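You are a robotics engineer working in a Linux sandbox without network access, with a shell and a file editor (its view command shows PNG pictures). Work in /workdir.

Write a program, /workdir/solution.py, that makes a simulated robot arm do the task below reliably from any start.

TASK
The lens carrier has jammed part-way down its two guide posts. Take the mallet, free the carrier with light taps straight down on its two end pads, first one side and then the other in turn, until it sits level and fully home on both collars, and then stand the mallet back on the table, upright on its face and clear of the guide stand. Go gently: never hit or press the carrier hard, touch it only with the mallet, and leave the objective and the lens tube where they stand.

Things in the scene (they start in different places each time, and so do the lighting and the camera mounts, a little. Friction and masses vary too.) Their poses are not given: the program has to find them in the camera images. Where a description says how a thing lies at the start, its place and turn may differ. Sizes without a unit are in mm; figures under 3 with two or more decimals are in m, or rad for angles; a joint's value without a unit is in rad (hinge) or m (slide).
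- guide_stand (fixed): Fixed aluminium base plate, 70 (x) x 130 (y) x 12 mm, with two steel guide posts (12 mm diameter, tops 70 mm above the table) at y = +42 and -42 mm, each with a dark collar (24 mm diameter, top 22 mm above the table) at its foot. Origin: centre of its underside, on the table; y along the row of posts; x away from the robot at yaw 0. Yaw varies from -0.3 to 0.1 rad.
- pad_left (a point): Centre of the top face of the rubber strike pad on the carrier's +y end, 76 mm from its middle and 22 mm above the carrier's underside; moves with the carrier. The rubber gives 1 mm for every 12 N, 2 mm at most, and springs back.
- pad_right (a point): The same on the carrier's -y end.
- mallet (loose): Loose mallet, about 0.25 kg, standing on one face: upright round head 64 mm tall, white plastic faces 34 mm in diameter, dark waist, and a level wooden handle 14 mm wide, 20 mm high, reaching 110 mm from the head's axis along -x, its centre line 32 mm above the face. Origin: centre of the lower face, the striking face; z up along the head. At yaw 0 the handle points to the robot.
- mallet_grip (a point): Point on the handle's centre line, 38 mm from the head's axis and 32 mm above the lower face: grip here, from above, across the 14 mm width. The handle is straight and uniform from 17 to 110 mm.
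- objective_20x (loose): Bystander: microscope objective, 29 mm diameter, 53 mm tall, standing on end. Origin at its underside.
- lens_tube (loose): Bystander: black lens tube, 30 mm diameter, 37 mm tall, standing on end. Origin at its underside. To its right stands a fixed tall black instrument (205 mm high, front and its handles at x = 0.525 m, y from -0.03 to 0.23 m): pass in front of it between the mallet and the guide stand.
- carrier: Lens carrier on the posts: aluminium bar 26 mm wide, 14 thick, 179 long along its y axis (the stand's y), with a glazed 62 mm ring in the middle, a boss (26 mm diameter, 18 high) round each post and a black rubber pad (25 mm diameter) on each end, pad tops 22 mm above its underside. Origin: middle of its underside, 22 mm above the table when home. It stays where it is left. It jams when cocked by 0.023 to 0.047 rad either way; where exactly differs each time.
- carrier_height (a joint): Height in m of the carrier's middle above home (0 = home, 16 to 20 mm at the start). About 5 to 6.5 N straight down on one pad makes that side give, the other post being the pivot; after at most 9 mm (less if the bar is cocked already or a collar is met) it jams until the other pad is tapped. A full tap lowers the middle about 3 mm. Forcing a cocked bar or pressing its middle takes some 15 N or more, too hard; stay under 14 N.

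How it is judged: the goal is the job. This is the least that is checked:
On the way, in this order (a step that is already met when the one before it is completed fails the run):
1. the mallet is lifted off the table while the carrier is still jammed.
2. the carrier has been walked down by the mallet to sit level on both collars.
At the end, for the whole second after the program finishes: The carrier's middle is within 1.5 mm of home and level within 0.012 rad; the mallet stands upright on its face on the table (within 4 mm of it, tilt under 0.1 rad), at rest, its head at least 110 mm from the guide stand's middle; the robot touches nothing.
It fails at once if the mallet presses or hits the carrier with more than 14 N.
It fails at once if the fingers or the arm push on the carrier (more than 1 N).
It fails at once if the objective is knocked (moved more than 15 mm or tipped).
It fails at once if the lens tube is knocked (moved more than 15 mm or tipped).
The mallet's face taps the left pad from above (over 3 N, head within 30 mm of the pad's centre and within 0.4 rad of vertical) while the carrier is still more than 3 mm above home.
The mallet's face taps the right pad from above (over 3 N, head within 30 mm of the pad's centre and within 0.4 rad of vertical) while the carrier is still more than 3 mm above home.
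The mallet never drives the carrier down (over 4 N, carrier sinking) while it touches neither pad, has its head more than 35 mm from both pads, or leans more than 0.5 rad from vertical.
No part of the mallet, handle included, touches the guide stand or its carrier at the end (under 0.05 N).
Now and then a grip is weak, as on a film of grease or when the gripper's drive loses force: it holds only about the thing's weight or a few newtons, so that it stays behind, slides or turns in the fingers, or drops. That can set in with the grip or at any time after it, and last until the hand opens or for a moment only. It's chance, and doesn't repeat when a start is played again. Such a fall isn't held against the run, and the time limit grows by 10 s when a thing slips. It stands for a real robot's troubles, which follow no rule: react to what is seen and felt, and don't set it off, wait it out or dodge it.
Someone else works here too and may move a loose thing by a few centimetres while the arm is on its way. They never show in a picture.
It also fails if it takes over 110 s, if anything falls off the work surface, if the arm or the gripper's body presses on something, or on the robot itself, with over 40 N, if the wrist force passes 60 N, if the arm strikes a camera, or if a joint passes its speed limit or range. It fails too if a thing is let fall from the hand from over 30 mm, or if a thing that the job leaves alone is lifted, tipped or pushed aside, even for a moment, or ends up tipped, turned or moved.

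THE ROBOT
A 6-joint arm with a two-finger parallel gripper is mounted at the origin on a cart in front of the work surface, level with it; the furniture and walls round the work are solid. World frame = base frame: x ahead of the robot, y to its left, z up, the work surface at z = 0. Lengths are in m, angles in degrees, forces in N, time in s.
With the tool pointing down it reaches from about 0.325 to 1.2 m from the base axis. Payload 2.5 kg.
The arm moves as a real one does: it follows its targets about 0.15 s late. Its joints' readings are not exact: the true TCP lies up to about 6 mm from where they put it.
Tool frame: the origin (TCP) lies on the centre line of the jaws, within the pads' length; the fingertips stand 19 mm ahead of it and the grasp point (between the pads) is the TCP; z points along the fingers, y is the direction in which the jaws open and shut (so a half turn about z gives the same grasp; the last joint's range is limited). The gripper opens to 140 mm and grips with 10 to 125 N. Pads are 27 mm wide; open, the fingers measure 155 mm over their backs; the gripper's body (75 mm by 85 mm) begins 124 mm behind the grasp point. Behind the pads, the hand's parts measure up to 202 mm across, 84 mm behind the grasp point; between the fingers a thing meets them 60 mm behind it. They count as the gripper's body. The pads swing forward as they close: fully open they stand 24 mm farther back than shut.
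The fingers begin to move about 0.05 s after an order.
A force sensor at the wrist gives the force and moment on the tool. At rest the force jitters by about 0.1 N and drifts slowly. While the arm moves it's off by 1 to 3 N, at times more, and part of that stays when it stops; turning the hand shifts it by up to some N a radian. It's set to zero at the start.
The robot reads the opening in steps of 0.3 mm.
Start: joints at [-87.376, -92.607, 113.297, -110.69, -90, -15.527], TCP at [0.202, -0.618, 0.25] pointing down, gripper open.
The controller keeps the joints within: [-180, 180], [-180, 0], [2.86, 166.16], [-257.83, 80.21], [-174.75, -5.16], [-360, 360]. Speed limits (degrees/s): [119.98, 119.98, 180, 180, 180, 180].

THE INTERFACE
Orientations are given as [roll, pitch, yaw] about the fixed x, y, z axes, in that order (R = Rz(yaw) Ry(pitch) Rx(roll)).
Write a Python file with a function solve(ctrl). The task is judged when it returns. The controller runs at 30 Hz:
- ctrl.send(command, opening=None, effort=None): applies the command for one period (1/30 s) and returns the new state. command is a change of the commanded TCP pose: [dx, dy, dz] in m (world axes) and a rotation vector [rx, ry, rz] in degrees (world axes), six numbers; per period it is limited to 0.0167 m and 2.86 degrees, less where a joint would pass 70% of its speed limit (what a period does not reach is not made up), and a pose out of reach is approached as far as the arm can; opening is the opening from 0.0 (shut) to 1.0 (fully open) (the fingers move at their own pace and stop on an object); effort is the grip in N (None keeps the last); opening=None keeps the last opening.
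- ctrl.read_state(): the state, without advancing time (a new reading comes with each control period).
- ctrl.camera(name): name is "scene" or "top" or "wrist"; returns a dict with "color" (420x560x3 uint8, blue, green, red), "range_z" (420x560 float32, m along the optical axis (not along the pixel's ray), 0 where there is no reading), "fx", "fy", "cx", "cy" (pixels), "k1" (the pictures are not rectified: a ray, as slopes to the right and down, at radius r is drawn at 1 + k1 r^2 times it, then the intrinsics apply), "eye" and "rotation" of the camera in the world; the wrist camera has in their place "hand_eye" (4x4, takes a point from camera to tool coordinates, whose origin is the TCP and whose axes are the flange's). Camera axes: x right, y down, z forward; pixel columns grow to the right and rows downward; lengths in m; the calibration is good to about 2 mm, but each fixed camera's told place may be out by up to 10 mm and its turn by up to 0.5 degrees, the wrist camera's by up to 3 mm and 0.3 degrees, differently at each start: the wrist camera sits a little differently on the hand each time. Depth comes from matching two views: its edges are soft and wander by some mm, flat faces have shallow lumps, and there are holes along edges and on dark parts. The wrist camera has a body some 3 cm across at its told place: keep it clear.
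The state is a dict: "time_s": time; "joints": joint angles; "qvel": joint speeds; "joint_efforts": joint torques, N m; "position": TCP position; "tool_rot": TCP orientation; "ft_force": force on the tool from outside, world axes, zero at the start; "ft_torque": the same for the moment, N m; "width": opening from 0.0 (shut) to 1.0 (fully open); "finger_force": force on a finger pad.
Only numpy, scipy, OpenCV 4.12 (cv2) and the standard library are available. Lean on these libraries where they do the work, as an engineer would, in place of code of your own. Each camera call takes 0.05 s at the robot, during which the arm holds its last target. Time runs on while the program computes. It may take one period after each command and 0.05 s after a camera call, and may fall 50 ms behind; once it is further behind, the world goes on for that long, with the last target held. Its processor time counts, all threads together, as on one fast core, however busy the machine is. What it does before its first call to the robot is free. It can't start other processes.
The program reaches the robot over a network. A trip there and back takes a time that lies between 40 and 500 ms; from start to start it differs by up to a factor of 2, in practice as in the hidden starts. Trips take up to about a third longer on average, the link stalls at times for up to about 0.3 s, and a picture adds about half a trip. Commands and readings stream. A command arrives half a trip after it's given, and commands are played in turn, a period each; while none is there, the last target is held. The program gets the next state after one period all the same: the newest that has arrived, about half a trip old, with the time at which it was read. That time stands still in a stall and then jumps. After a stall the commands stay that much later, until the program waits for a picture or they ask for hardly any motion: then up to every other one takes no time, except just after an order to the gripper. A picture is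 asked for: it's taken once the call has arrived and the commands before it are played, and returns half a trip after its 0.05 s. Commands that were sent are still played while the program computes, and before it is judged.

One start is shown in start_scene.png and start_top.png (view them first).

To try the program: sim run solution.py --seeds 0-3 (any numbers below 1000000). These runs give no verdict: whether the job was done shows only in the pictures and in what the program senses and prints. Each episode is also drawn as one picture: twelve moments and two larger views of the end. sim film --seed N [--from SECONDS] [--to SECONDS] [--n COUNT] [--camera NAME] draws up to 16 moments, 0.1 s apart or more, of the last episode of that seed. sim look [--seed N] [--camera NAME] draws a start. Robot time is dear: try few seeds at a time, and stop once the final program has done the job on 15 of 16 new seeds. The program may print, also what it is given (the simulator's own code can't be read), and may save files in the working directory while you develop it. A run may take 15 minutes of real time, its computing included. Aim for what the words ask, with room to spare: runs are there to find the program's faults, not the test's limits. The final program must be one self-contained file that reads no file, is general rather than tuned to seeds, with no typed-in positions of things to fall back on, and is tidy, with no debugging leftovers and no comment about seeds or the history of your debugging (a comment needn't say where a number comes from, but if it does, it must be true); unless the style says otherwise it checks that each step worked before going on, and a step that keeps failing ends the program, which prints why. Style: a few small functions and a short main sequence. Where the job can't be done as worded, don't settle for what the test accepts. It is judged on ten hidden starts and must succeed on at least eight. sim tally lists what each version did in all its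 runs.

View /workdir/start_scene.png

View /workdir/start_top.png

```bash
cd /workdir; ls -la; sim --help; sim run --help; sim look --help; sim film --help; nproc; python3 -c "import matplotlib; print(matplotlib.__version__)"
```

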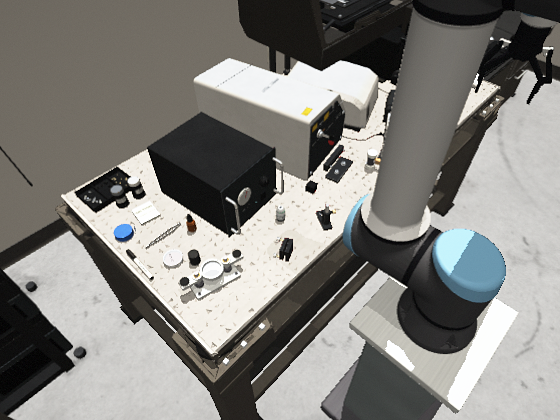

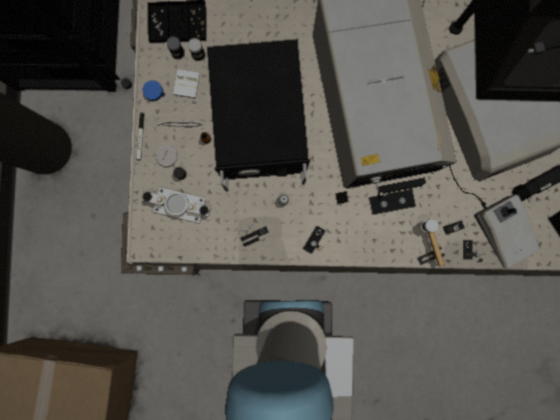

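```text
total 660
drwxr-xr-x  3 agent agent   4096 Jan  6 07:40 .
drwxr-xr-x 23 root  root    4096 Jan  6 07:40 ..
drwxr-xr-x  2 agent agent   4096 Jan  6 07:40 pics
-rw-r--r--  1 agent agent 366972 Jan  1  1970 start_scene.png
-rw-r--r--  1 agent agent 292675 Jan  1  1970 start_top.png
usage: sim [-h] {run,look,film,tally} ...

positional arguments:
  {run,look,film,tally}

options:
  -h, --help            show this help message and exit
usage: sim run [-h] [--seeds SEEDS] [--film] program

positional arguments:
  program

options:
  -h, --help     show this help message and exit
  --seeds SEEDS
  --film
usage: sim look [-h] [--seed SEED] [--camera CAMERA]

options:
  -h, --help       show this help message and exit
  --seed SEED
  --camera CAMERA
usage: sim film [-h] [--seed SEED] [--from START] [--to STOP] [--n N]
                [--camera CAMERA]

options:
  -h, --help       show this help message and exit
  --seed SEED
  --from START
  --to STOP
  --n N
  --camera CAMERA
4
Traceback (most recent call last):
  File "<string>", line 1, in <module>
    import matplotlib; print(matplotlib.__version__)
    ^^^^^^^^^^^^^^^^^
ModuleNotFoundError: No module named 'matplotlib'
```

```bash
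cd /workdir; mkdir -p dev; cat > dev/p0.py <<'E'
import numpy as np, pickle, time, os
def solve(ctrl):
    d={n:ctrl.camera(n) for n in ("top","scene","wrist")}
    s=ctrl.read_state(); d['s']=s
    print(s)
    for n in ("top","scene","wrist"): print({k:v for k,v in d[n].items() if k not in('color','range_z')})
    i=0
    while os.path.exists(f'/workdir/dev/a{i}.pk'): i+=1
    pickle.dump(d,open(f'/workdir/dev/a{i}.pk','wb'))
E
sim run dev/p0.py --seeds 0-3; ls dev pics
```

```text
seed 0: ran (2.05 s)
  peaks (forces smoothed over 0.04 s; joint_speed as a share of its limit): {'wrist_N': 0.02, 'joint_speed': 0.0}
  printed:
    {'time_s': 0.6583, 'joints': array([ -87.37571704,  -92.60735387,  113.29683646, -110.68923396,
            -90.0002881 ,  -15.52733742]), 'qvel': array([ 0.00491031,  0.03724704, -0.00356136, -0.01873258,  0.00723824,
            0.00756146]), 'joint_efforts': array([ 6.81622797e-03, -3.99934637e+01, -4.47181265e+01, -4.31354275e+00,
            8.10703468e-02, -2.14939015e-02]), 'position': array([ 0.20249125, -0.61766443,  0.25021278]), 'tool_rot': array([ 1.79999789e+02,  3.16672179e-04, -7.18483796e+01]), 'ft_force': array([-0.11279602, -0.00358883, -0.00831348]), 'ft_torque': array([-0.00406176,  0.00857128,  0.0051154 ]), 'finger_force': 0.0, 'width': 1.0004142857142857}
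    {'fx': 510.665064227942, 'fy': 510.665064227942, 'cx': 275.0490836470925, 'cy': 211.376138365204, 'k1': -0.02483942297014527, 'eye': array([0.4165607 , 0.07865918, 1.38184511]), 'rotation': array([-1.76551464e+02, -6.77921707e-02, -9.00089788e+01])}
    {'fx': 397.2079986440944, 'fy': 397.2079986440944, 'cx': 286.67547616528947, 'cy': 210.2079945974089, 'k1': 0.012866164667656442, 'eye': array([-0.05159264,  0.56494491,  0.91723467]), 'rotation': array([-139.51661724,    1.05711599, -136.79769812])}
    {'fx': 374.50232020736274, 'fy': 374.50232020736274, 'cx': 281.22582560466844, 'cy': 213.92740075445798, 'k1': -0.08779190354619307, 'hand_eye': array([[-6.46674015e-04, -9.72916612e-01, -2.31155462e-01,
             7.72434168e-02],
           [ 9.99999290e-01, -3.97833279e-04, -1.12311839e-03,
            -7.28019147e-03],
           [ 1.00073920e-03, -2.31156024e-01,  9.72916179e-01,
            -2.04309510e-01],
           [ 0.00000000e+00,  0.00000000e+00,  0.00000000e+00,
             1.00000000e+00]])}
seed 1: ran (2.17 s)
  peaks (forces smoothed over 0.04 s; joint_speed as a share of its limit): {'wrist_N': 0.02, 'joint_speed': 0.0}
  printed:
    {'time_s': 0.75, 'joints': array([ -87.37595177,  -92.60743945,  113.2966826 , -110.68927742,
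            -90.0001743 ,  -15.52667464]), 'qvel': array([-0.01976023, -0.01730089,  0.02286623,  0.0011284 ,  0.00058424,
            0.01350198]), 'joint_efforts': array([-1.03796096e-01, -3.99629352e+01, -4.48063801e+01, -4.25853070e+00,
            1.94819182e-02, -3.81990286e-02]), 'position': array([ 0.20248947, -0.61766684,  0.25021556]), 'tool_rot': array([ 1.79999823e+02,  1.36428353e-05, -7.18492771e+01]), 'ft_force': array([ 0.00318758,  0.22595172, -0.12935919]), 'ft_torque': array([-0.00298494, -0.00712462,  0.00163533]), 'finger_force': 0.0, 'width': 1.0004142857142857}
    {'fx': 510.665064227942, 'fy': 510.665064227942, 'cx': 275.0490836470925, 'cy': 211.376138365204, 'k1': -0.02483942297014527, 'eye': array([0.41138983, 0.06947853, 1.37418538]), 'rotation': array([-177.93649833,   -0.18358568,  -91.09803764])}
    {'fx': 397.2079986440944, 'fy': 397.2079986440944, 'cx': 286.67547616528947, 'cy': 210.2079945974089, 'k1': 0.012866164667656442, 'eye': array([-0.03369107,  0.58449814,  0.91607297]), 'rotation': array([-139.16441899,    0.35496311, -133.53587862])}
    {'fx': 374.50232020736274, 'fy': 374.50232020736274, 'cx': 281.22582560466844, 'cy': 213.92740075445798, 'k1': -0.08779190354619307, 'hand_eye': array([[-6.46674015e-04, -9.72916612e-01, -2.31155462e-01,
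             7.72436435e-02],
           [ 9.99999290e-01, -3.97833279e-04, -1.12311839e-03,
            -7.28188970e-03],
           [ 1.00073920e-03, -2.31156024e-01,  9.72916179e-01,
            -2.04306569e-01],
           [ 0.00000000e+00,  0.00000000e+00,  0.00000000e+00,
             1.00000000e+00]])}
seed 2: ran (2.31 s)
  peaks (forces smoothed over 0.04 s; joint_speed as a share of its limit): {'wrist_N': 0.02, 'joint_speed': 0.0}
  printed:
    {'time_s': 0.9167, 'joints': array([ -87.3761908 ,  -92.60756769,  113.29672713, -110.6897935 ,
            -90.00031056,  -15.52696099]), 'qvel': array([-0.01152458,  0.01026144, -0.03073952, -0.02419995,  0.00457286,
            0.0320935 ]), 'joint_efforts': array([ 4.48666447e-02, -3.99553873e+01, -4.47757851e+01, -4.26955044e+00,
            5.66086720e-02, -3.30528830e-02]), 'position': array([ 0.2024862 , -0.61767021,  0.25021754]), 'tool_rot': array([ 1.79999531e+02, -5.27785813e-04, -7.18492298e+01]), 'ft_force': array([-0.06014039, -0.32130058, -0.08450374]), 'ft_torque': array([ 0.00329584, -0.00331834, -0.00141447]), 'finger_force': 0.0, 'width': 1.0004142857142857}
    {'fx': 510.665064227942, 'fy': 510.665064227942, 'cx': 275.0490836470925, 'cy': 211.376138365204, 'k1': -0.02483942297014527, 'eye': array([0.40116832, 0.06004104, 1.40752335]), 'rotation': array([-176.5840146 ,    0.32661881,  -91.72187014])}
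    {'fx': 397.2079986440944, 'fy': 397.2079986440944, 'cx': 286.67547616528947, 'cy': 210.2079945974089, 'k1': 0.012866164667656442, 'eye': array([-0.05753938,  0.56786786,  0.92186096]), 'rotation': array([-1.39484675e+02,  1.31476074e-01, -1.34310692e+02])}
    {'fx': 374.50232020736274, 'fy': 374.50232020736274, 'cx': 281.22582560466844, 'cy': 213.92740075445798, 'k1': -0.08779190354619307, 'hand_eye': array([[-6.46674015e-04, -9.72916612e-01, -2.31155462e-01,
             7.72466202e-02],
           [ 9.99999290e-01, -3.97833279e-04, -1.12311839e-03,
            -7.28509422e-03],
           [ 1.00073920e-03, -2.31156024e-01,  9.72916179e-01,
            -2.04302655e-01],
           [ 0.00000000e+00,  0.00000000e+00,  0.00000000e+00,
             1.00000000e+00]])}
seed 3: ran (2.15 s)
  peaks (forces smoothed over 0.04 s; joint_speed as a share of its limit): {'wrist_N': 0.02, 'joint_speed': 0.0}
  printed:
    {'time_s': 0.7667, 'joints': array([ -87.37602679,  -92.60684812,  113.29668542, -110.68942418,
            -90.0001164 ,  -15.52699567]), 'qvel': array([ 0.00709529, -0.01692927, -0.01111917, -0.00093308, -0.05198532,
           -0.02608862]), 'joint_efforts': array([-8.24253176e-03, -4.00054526e+01, -4.47917334e+01, -4.25239320e+00,
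            1.70281784e-02,  2.44018669e-02]), 'position': array([ 0.20248908, -0.61766865,  0.25020937]), 'tool_rot': array([ 1.79999998e+02,  4.29202978e-04, -7.18490311e+01]), 'ft_force': array([ 0.07937024, -0.1129118 , -0.08722542]), 'ft_torque': array([ 0.00535481, -0.00019808, -0.00614305]), 'finger_force': 0.0, 'width': 1.0004142857142857}
    {'fx': 510.665064227942, 'fy': 510.665064227942, 'cx': 275.0490836470925, 'cy': 211.376138365204, 'k1': -0.02483942297014527, 'eye': array([0.41595319, 0.05986393, 1.40159642]), 'rotation': array([-1.77496770e+02,  4.73621711e-02, -9.07083089e+01])}
    {'fx': 397.2079986440944, 'fy': 397.2079986440944, 'cx': 286.67547616528947, 'cy': 210.2079945974089, 'k1': 0.012866164667656442, 'eye': array([-0.04668486,  0.58044736,  0.92641453]), 'rotation': array([-139.31720167,   -0.91135742, -132.77654251])}
    {'fx': 374.50232020736274, 'fy': 374.50232020736274, 'cx': 281.22582560466844, 'cy': 213.92740075445798, 'k1': -0.08779190354619307, 'hand_eye': array([[-6.46674015e-04, -9.72916612e-01, -2.31155462e-01,
             7.72449940e-02],
           [ 9.99999290e-01, -3.97833279e-04, -1.12311839e-03,
            -7.28166966e-03],
           [ 1.00073920e-03, -2.31156024e-01,  9.72916179e-01,
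            -2.04307810e-01],
           [ 0.00000000e+00,  0.00000000e+00,  0.00000000e+00,
             1.00000000e+00]])}
4 run
dev:
a0.pk
a1.pk
a2.pk
a3.pk
p0.py

pics:
```

```bash
cd /workdir; cat > dev/lib.py <<'E'
import numpy as np, cv2, pickle
from scipy.spatial.transform import Rotation as Rot
def R(e): return Rot.from_euler('xyz',e,degrees=True).as_matrix()
def pose(c,s=None):
    if 'hand_eye' in c:
        Rt=R(s['tool_rot']); H=c['hand_eye']; return Rt@H[:3,:3], s['position']+Rt@H[:3,3]
    return R(c['rotation']),c['eye']
def cloud(c,s=None):
    v,u=np.mgrid[:420,:560]; x=(u-c['cx'])/c['fx']; y=(v-c['cy'])/c['fy']; a,b=x,y
    for _ in range(8):
        k=1+c['k1']*(a*a+b*b); a,b=x/k,y/k
    z=c['range_z']; Rc,e=pose(c,s)
    P=np.dstack([a*z,b*z,z])@Rc.T+e; P[z<=0]=np.nan; return P
def proj(c,P,s=None):
    Rc,e=pose(c,s); q=(P-e)@Rc; a=q[...,:2]/q[...,2:]; a=a*(1+c['k1']*(a*a).sum(-1,keepdims=True))
    return a*[c['fx'],c['fy']]+[c['cx'],c['cy']]
def hcol(z,lo=-.01,hi=.09):
    im=cv2.applyColorMap(np.clip((np.nan_to_num(z)-lo)/(hi-lo)*255,0,255).astype('u1'),cv2.COLORMAP_TURBO); im[np.isnan(z)]=0; return im
E
cat > dev/v0.py <<'E'
from lib import *
rows=[];r2=[]
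for i in range(4):
    d=pickle.load(open(f'a{i}.pk','rb')); c=d['top']; P=cloud(c)
    X,Y=np.mgrid[.62:.25:-.001,.55:-.55:-.001]
    m=proj(c,np.dstack([X,Y,X*0+.02])).astype('f4')
    col=cv2.remap(c['color'],m,None,cv2.INTER_CUBIC)
    for y in np.arange(-.5,.51,.1): cv2.putText(col,'%.1f'%y,(int((.55-y)*1000),365),0,.4,(0,255,255))
    for x in (.3,.4,.5,.6): cv2.putText(col,'-%.1f'%x,(0,int((.62-x)*1000)+4),0,.4,(0,255,255))
    rows.append(col); r2.append(cv2.remap(hcol(P[...,2]),m,None,cv2.INTER_NEAREST))
cv2.imwrite('o1.png',np.vstack(rows));cv2.imwrite('o2.png',np.vstack(r2))
cv2.imwrite('o3.png',np.vstack([np.hstack([d[n]['color'] for n in('scene','wrist')]),np.hstack([hcol(cloud(d[n],d['s'])[...,2]) for n in('scene','wrist')])]))
E
cd dev; python3 v0.py
```

View /workdir/dev/o1.png

View /workdir/dev/o2.png

View /workdir/dev/o3.png

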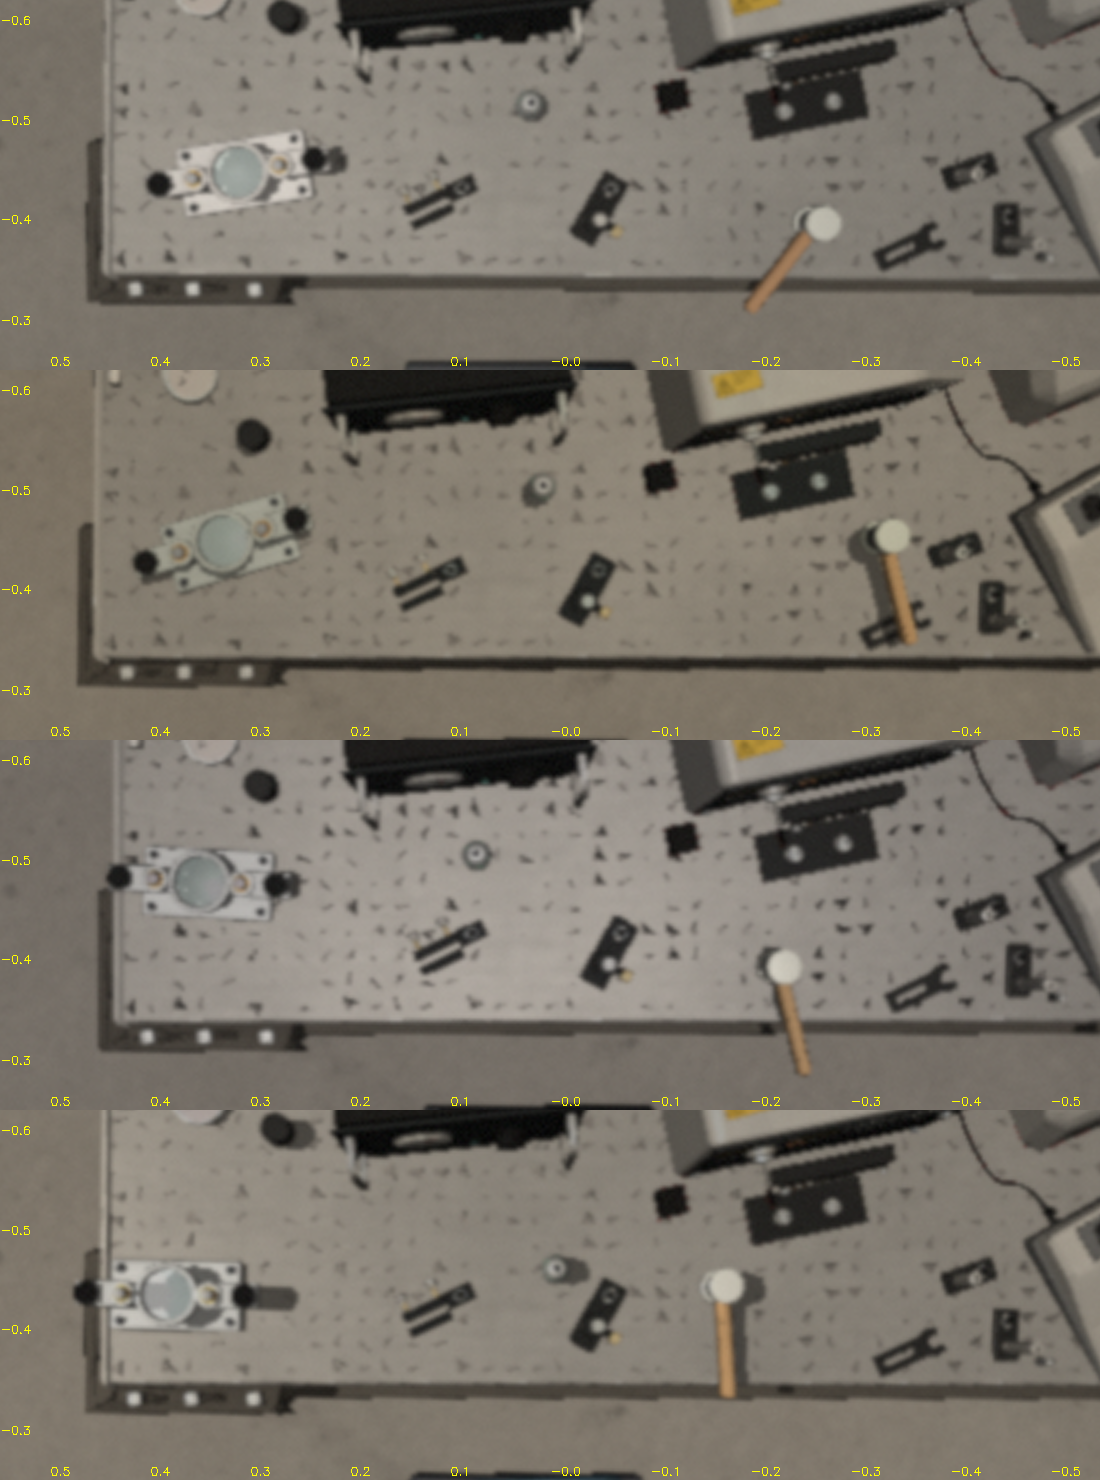

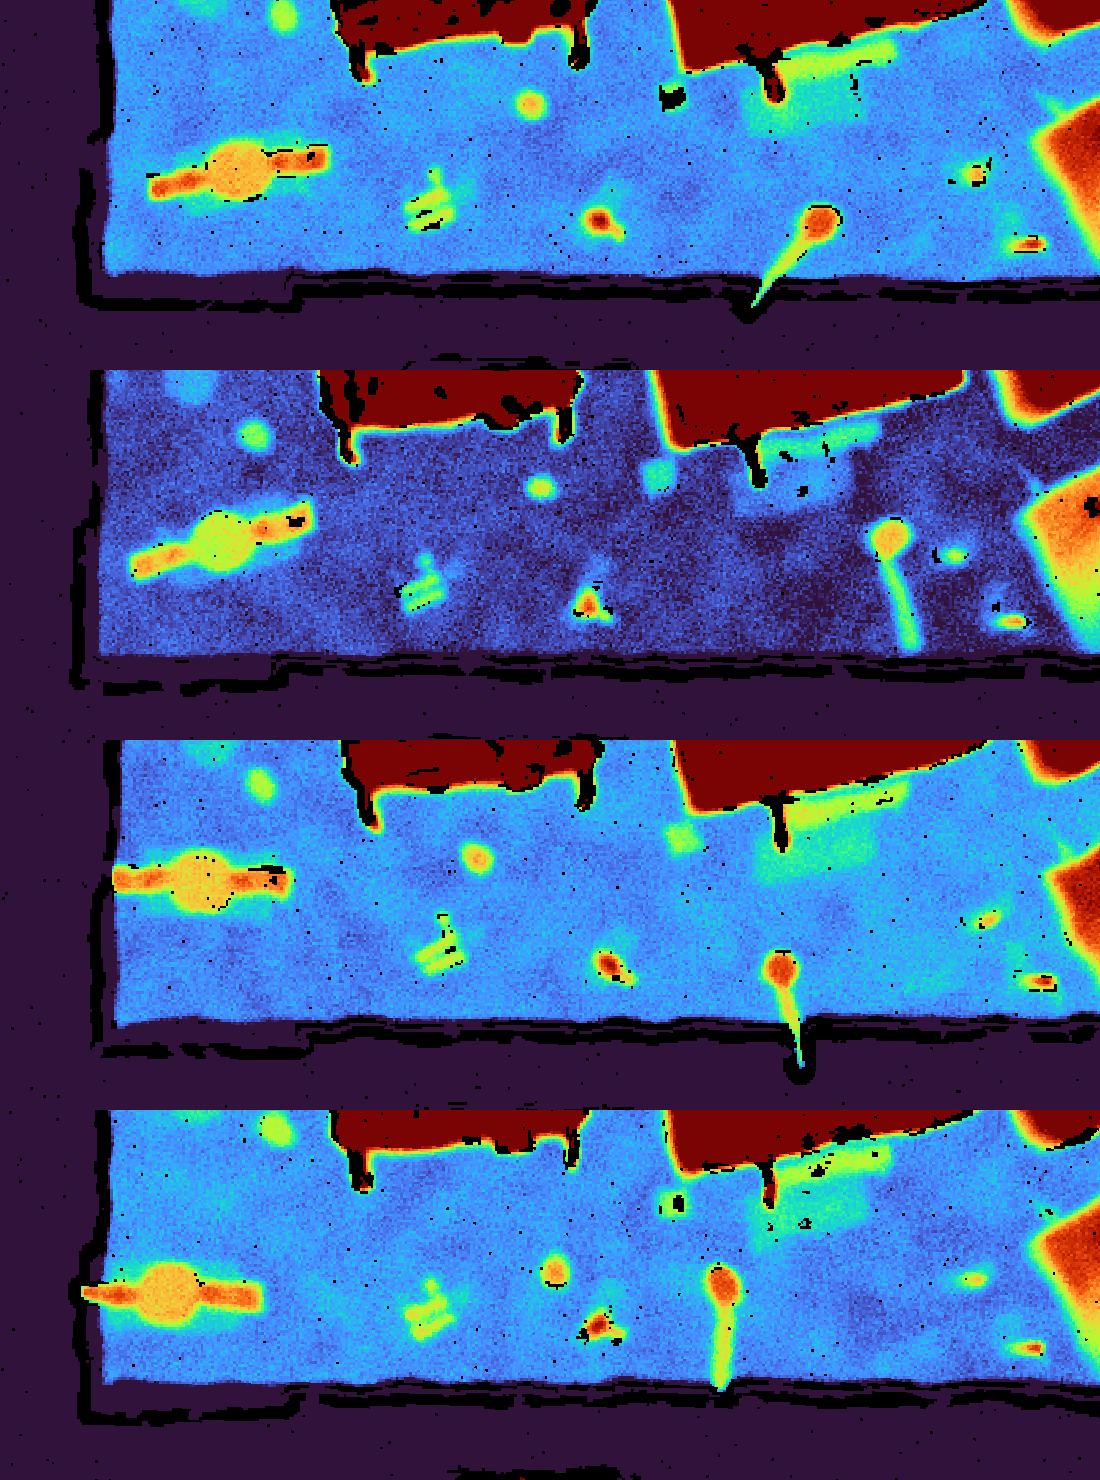

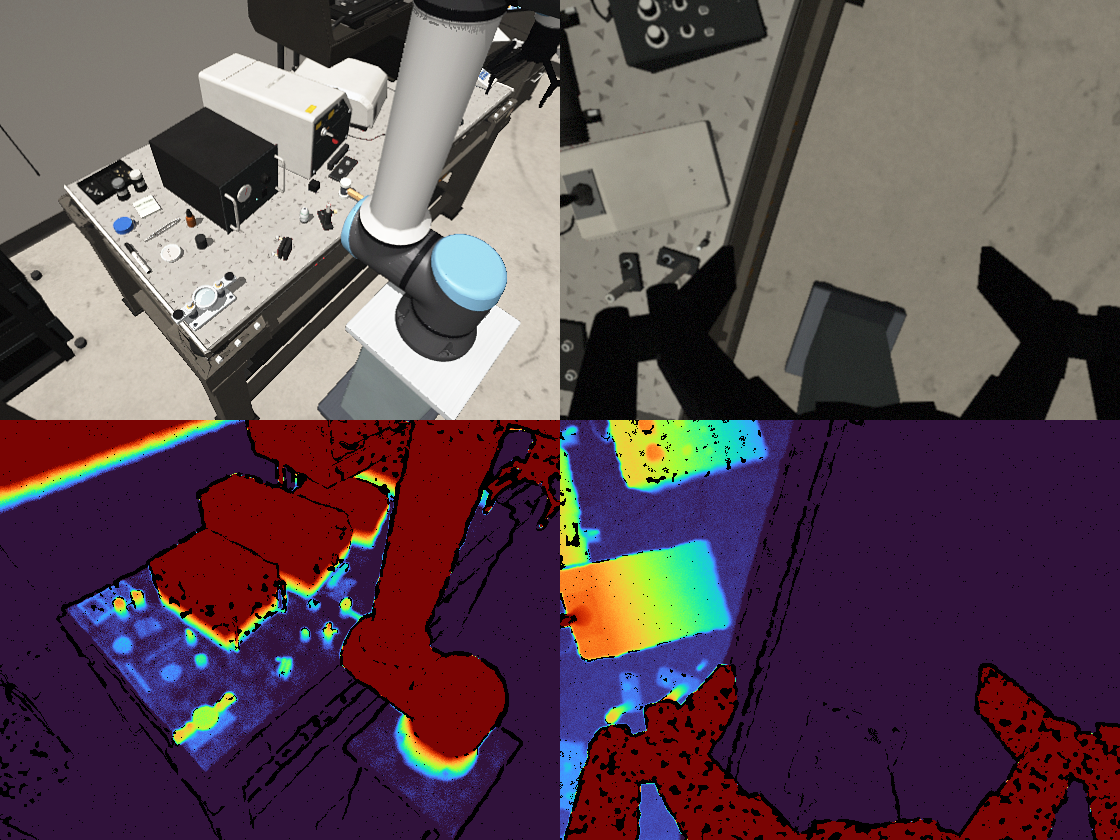

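```bash
cd /workdir/dev; cat > coarse.py <<'E'
from lib import *
from scipy import ndimage
CELL=.003; X0,Y0,NX,NY=.27,-.56,120,370
def height_map(P):
    p=P[np.isfinite(P[...,2])]
    ij=np.floor((p[:,:2]-[X0,Y0])/CELL+.5).astype(int)
    ok=(ij>=0).all(1)&(ij<[NX,NY]).all(1); p,ij=p[ok],ij[ok]
    t=p[abs(p[:,2])<.03]; A=np.c_[t[:,:2],np.ones(len(t))]; w=np.array([0,0,np.median(t[:,2])])
    for tol in(.008,.005):
        k=abs(A@w-t[:,2])<tol; w=np.linalg.lstsq(A[k],t[k,2],rcond=None)[0]
    H=np.full((NX,NY),-1,'f4'); np.maximum.at(H,tuple(ij.T),np.clip(p[:,2]-p[:,:2]@w[:2]-w[2],0,.3))
    return H[tuple(ndimage.distance_transform_edt(H<0,return_distances=False,return_indices=True))]
def mallet_shape(x,y):
    r=np.hypot(x,y); hd=(x<0)&(x>-.11)
    return np.where(r<.017,.064,.042*(hd&(abs(y)<.007))), (r<.032)|(hd&(x>-.08)&(abs(y)<.02))
def stand_shape(x,y):
    h=.012*((abs(x)<.035)&(abs(y)<.065)); h[np.hypot(x,y)<.031]=.054; h[(abs(x)<.013)&(abs(y)<.089)&(abs(y)>.031)]=.06
    return h,(abs(x)<.045)&(abs(y)<.1)
def match(H,shape,yaws,n):
    g=np.arange(-n,n+1)*CELL; x,y=np.meshgrid(g,g,indexing='ij'); Hp=np.pad(np.minimum(H,.12),n); res=[]
    for a in yaws:
        c,s=np.cos(a),np.sin(a); T,M=shape(c*x+s*y,c*y-s*x)
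        T=cv2.GaussianBlur(T.astype('f4'),(0,0),1.2); M=M.astype('f4')
        E=cv2.matchTemplate(Hp,T,cv2.TM_SQDIFF,mask=M)/M.sum()
        res.append(E)
    E=np.array(res); k,i,j=np.unravel_index(E.argmin(),E.shape)
    e=E[k,i,j]; E[:,max(0,i-15):i+15,max(0,j-15):j+15]=1
    return np.array([X0+i*CELL,Y0+j*CELL]),yaws[k],e**.5,E.min()**.5
if __name__=='__main__':
  import time
  for i in range(4):
    d=pickle.load(open(f'a{i}.pk','rb')); t=time.time();P=cloud(d['top']);H=height_map(P)
    print(match(H,mallet_shape,np.radians(np.arange(-180,180,10)),30),match(H,stand_shape,np.arange(-.4,.21,.05),37),time.time()-t)
    print([round(float(H[int((x-X0)/CELL),int((-.2-Y0)/CELL)]),3) for x in np.arange(.5,.62,.01)])
E
python3 coarse.py
(cat lib.py; sed -e 1d -e '/__main__/,$d' coarse.py; cat <<'E'
import os
def solve(ctrl):
    s=ctrl.read_state(); cp=s['position'].copy(); cr=R(s['tool_rot']); out={}
    def move(p,yaw,T):
        nonlocal cp,cr
        Rn=R([180,0,np.degrees(yaw)]); rv=Rot.from_matrix(Rn@cr.T).as_rotvec(degrees=True); n=int(T*30)
        u=np.linspace(0,1,n+1); u=np.diff(u*u*(3-2*u))
        for k in u: ctrl.send(np.r_[k*(p-cp),k*rv],opening=.4)
        cp=np.array(p);cr=Rn
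    def shot(n):
        for _ in range(10): ctrl.send(np.zeros(6))
        c=ctrl.camera('wrist'); s=ctrl.read_state(); out[n]=(c,s); print(n,s['time_s'],s['position']-cp,s['tool_rot'],s['ft_force'],s['joints'])
    out['top']=ctrl.camera('top');H=height_map(cloud(out['top']))
    m,my,*_=match(H,mallet_shape,np.radians(np.arange(-90,90,10)),30); st,sy,*_=match(H,stand_shape,np.arange(-.4,.21,.05),37)
    g=m-.038*np.array([np.cos(my),np.sin(my)])
    move(np.r_[g,.2],my,2); shot('m0')
    move(np.r_[g,.11],my,1); shot('m1')
    move(np.r_[g,.2],my,1)
    move(np.r_[st-[.06,0],.2],sy,2.5); shot('s0')
    move(np.r_[st-[.06,0],.13],sy,1); shot('s1')
    i=0
    while os.path.exists(f'/workdir/dev/b{i}.pk'): i+=1
    pickle.dump(out,open(f'/workdir/dev/b{i}.pk','wb'))
E
) > p1.py; cd ..; sim run dev/p1.py --seeds 4-6
cd dev; cat > v1.py <<'E'
from lib import *
D=[pickle.load(open(f'b{i}.pk','rb')) for i in range(3)]
cv2.imwrite('o1.png',np.vstack([np.hstack([d[n][0]['color'] for n in('m0','m1','s1')]) for d in D]))
cv2.imwrite('o2.png',np.vstack([np.hstack([hcol(cloud(*d[n])[...,2]) for n in('m0','m1','s1')]) for d in D]))
E
python3 v1.py
```

View /workdir/dev/o1.png

View /workdir/dev/o2.png

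```text
(array([ 0.399, -0.263]), np.float64(-0.6981317007977318), np.float32(0.010023286), np.float32(0.0139265545)) (array([0.447, 0.307]), np.float64(0.19999999999999984), np.float32(0.0071899625), np.float32(0.019577334)) 0.38369083404541016
[0.015, 0.015, 0.018, 0.124, 0.002, 0.0, 0.004, 0.248, 0.252, 0.255, 0.251, 0.258]
(array([ 0.453, -0.335]), np.float64(0.17453292519943295), np.float32(0.012677782), np.float32(0.014547498)) (array([0.447, 0.325]), np.float64(0.19999999999999984), np.float32(0.010771107), np.float32(0.020379124)) 0.34548473358154297
[0.01, 0.032, 0.058, 0.057, 0.054, 0.18, 0.249, 0.252, 0.256, 0.257, 0.258, 0.257]
(array([ 0.393, -0.227]), np.float64(0.17453292519943295), np.float32(0.009998347), np.float32(0.014435558)) (array([0.477, 0.346]), np.float64(-1.1102230246251565e-16), np.float32(0.006842614), np.float32(0.02091552)) 0.3345959186553955
[0.001, 0.001, 0.001, 0.0, 0.0, 0.001, 0.23, 0.257, 0.256, 0.256, 0.256, 0.248]
(array([ 0.447, -0.17 ]), np.float64(0.0), np.float32(0.009990478), np.float32(0.015264958)) (array([0.435, 0.373]), np.float64(-0.0500000000000001), np.float32(0.007475694), np.float32(0.02067237)) 0.3520050048828125
[0.007, 0.01, 0.009, 0.012, 0.0, 0.0, 0.0, 0.252, 0.257, 0.257, 0.254, 0.253]
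seed 4: ran (11.67 s, 0.23 s of it while the program computed)
  peaks (forces smoothed over 0.04 s; joint_speed as a share of its limit): {'wrist_N': 0.98, 'joint_speed': 0.4}
  printed:
    m0 3.0167 [-1.50508852e-05 -2.53551777e-05  4.97084323e-06] [ 1.79999831e+02 -4.31646513e-04 -5.46907162e-03] [ 2.46419505 -0.6544087  -0.02778456] [ -51.8771137  -112.1008121   133.41397308 -111.31356053  -89.99976488
      -51.87164462]
    m1 4.6167 [-2.23843218e-05  1.60833833e-05  6.02320828e-05] [-1.79996504e+02  2.61792256e-03 -8.74777630e-04] [ 2.49338781 -0.69009876 -0.11738076] [ -51.8743089  -106.41818327  140.20301059 -123.78046072  -89.99990083
      -51.87343405]
    s0 8.7083 [-7.04089131e-06 -2.23350749e-05  2.54156873e-06] [1.79999781e+02 2.28050037e-05 8.59487028e+00] [ 2.84533585 -0.86702154 -0.01288681] [  19.15257143 -103.31942066  127.74250779 -114.42302458  -90.00021119
       10.55770114]
    s1 10.3083 [-2.44633113e-06 -3.93571660e-06  1.77410739e-05] [1.79999346e+02 4.12194812e-04 8.59396385e+00] [ 2.79183052 -0.65033059  0.09837311] [  19.15463901  -99.17398216  132.62202812 -123.44752088  -90.00056738
       10.56067516]
seed 5: ran (12.26 s, 0.19 s of it while the program computed)
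  peaks (forces smoothed over 0.04 s; joint_speed as a share of its limit): {'wrist_N': 2.02, 'joint_speed': 0.41}
  printed:
    m0 3.2917 [-1.48299482e-05 -3.93241622e-05  1.24117660e-05] [ 1.79999963e+02 -5.63171273e-04 -3.00041386e+01] [-0.9303386  -1.02933468  0.13169908] [ -54.83695175 -114.81234129  134.88618678 -110.07437203  -89.99979686
      -24.83281315]
    m1 4.9833 [-6.46903809e-06  8.53577425e-06  1.50583495e-05] [-1.79998820e+02  1.77723818e-03 -3.00010265e+01] [-0.80291045 -1.03697795  0.10137625] [ -54.83211695 -109.18080369  141.88766359 -122.70475129  -89.99967513
      -24.83109044]
    s0 9.1167 [-1.46957618e-05 -8.12767095e-05 -6.13266631e-06] [ 1.79999585e+02  1.18543231e-03 -2.29165034e+01] [-0.88725809 -1.04422752  0.20819601] [  16.9222118  -105.07565926  128.99259902 -113.91576374  -89.99955915
       39.83871517]
    s1 10.8583 [-9.64367709e-06  8.58340951e-07  8.57117829e-06] [ 1.79998978e+02  1.88916189e-03 -2.29190306e+01] [-0.7447022  -1.0564217   0.04703872] [  16.93137756 -100.9033269   133.96509619 -123.05966394  -89.9995742
       39.85040818]
seed 6: ran (11.87 s, 0.22 s of it while the program computed)
  peaks (forces smoothed over 0.04 s; joint_speed as a share of its limit): {'wrist_N': 2.02, 'joint_speed': 0.44}
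  printed:
    m0 3.1083 [-3.79620443e-05 -7.21879283e-05  1.42234767e-05] [-1.79999748e+02 -1.97120558e-04  3.99671418e+01] [-3.61348745 -2.47051994  0.15785013] [ -57.46809824 -108.9139074   131.51811166 -112.60392854  -89.99983719
      -97.43524009]
    m1 4.725 [-2.04858058e-06  1.08240840e-05  8.23960857e-06] [-1.79997983e+02 -1.29570305e-04  4.00004966e+01] [-3.7466101  -2.48025218 -0.03165098] [ -57.45829955 -103.21450426  138.07104052 -124.85451925  -90.00013339
      -97.45879617]
    s0 8.8583 [-7.21337658e-07 -9.50134730e-06 -5.36722298e-06] [-1.79999486e+02  5.68710925e-04 -2.85982254e+00] [-3.11056197 -0.54793952  0.20430559] [  17.08727471 -103.26743518  127.70542011 -114.43762554  -89.99932322
       19.94709724]
    s1 10.4833 [9.28789035e-07 3.74510242e-06 3.25908088e-06] [-1.79999443e+02  1.20876200e-03 -2.86435542e+00] [-3.00167545 -0.60678765  0.35563765] [  17.08849537  -99.12290325  132.58303461 -123.45918506  -89.9990644
       19.95285079]
seed 4 drawn, picture: /workdir/pics/film_7_4.png
seed 5 drawn, picture: /workdir/pics/film_7_5.png
seed 6 drawn, picture: /workdir/pics/film_7_6.png
3 run
```

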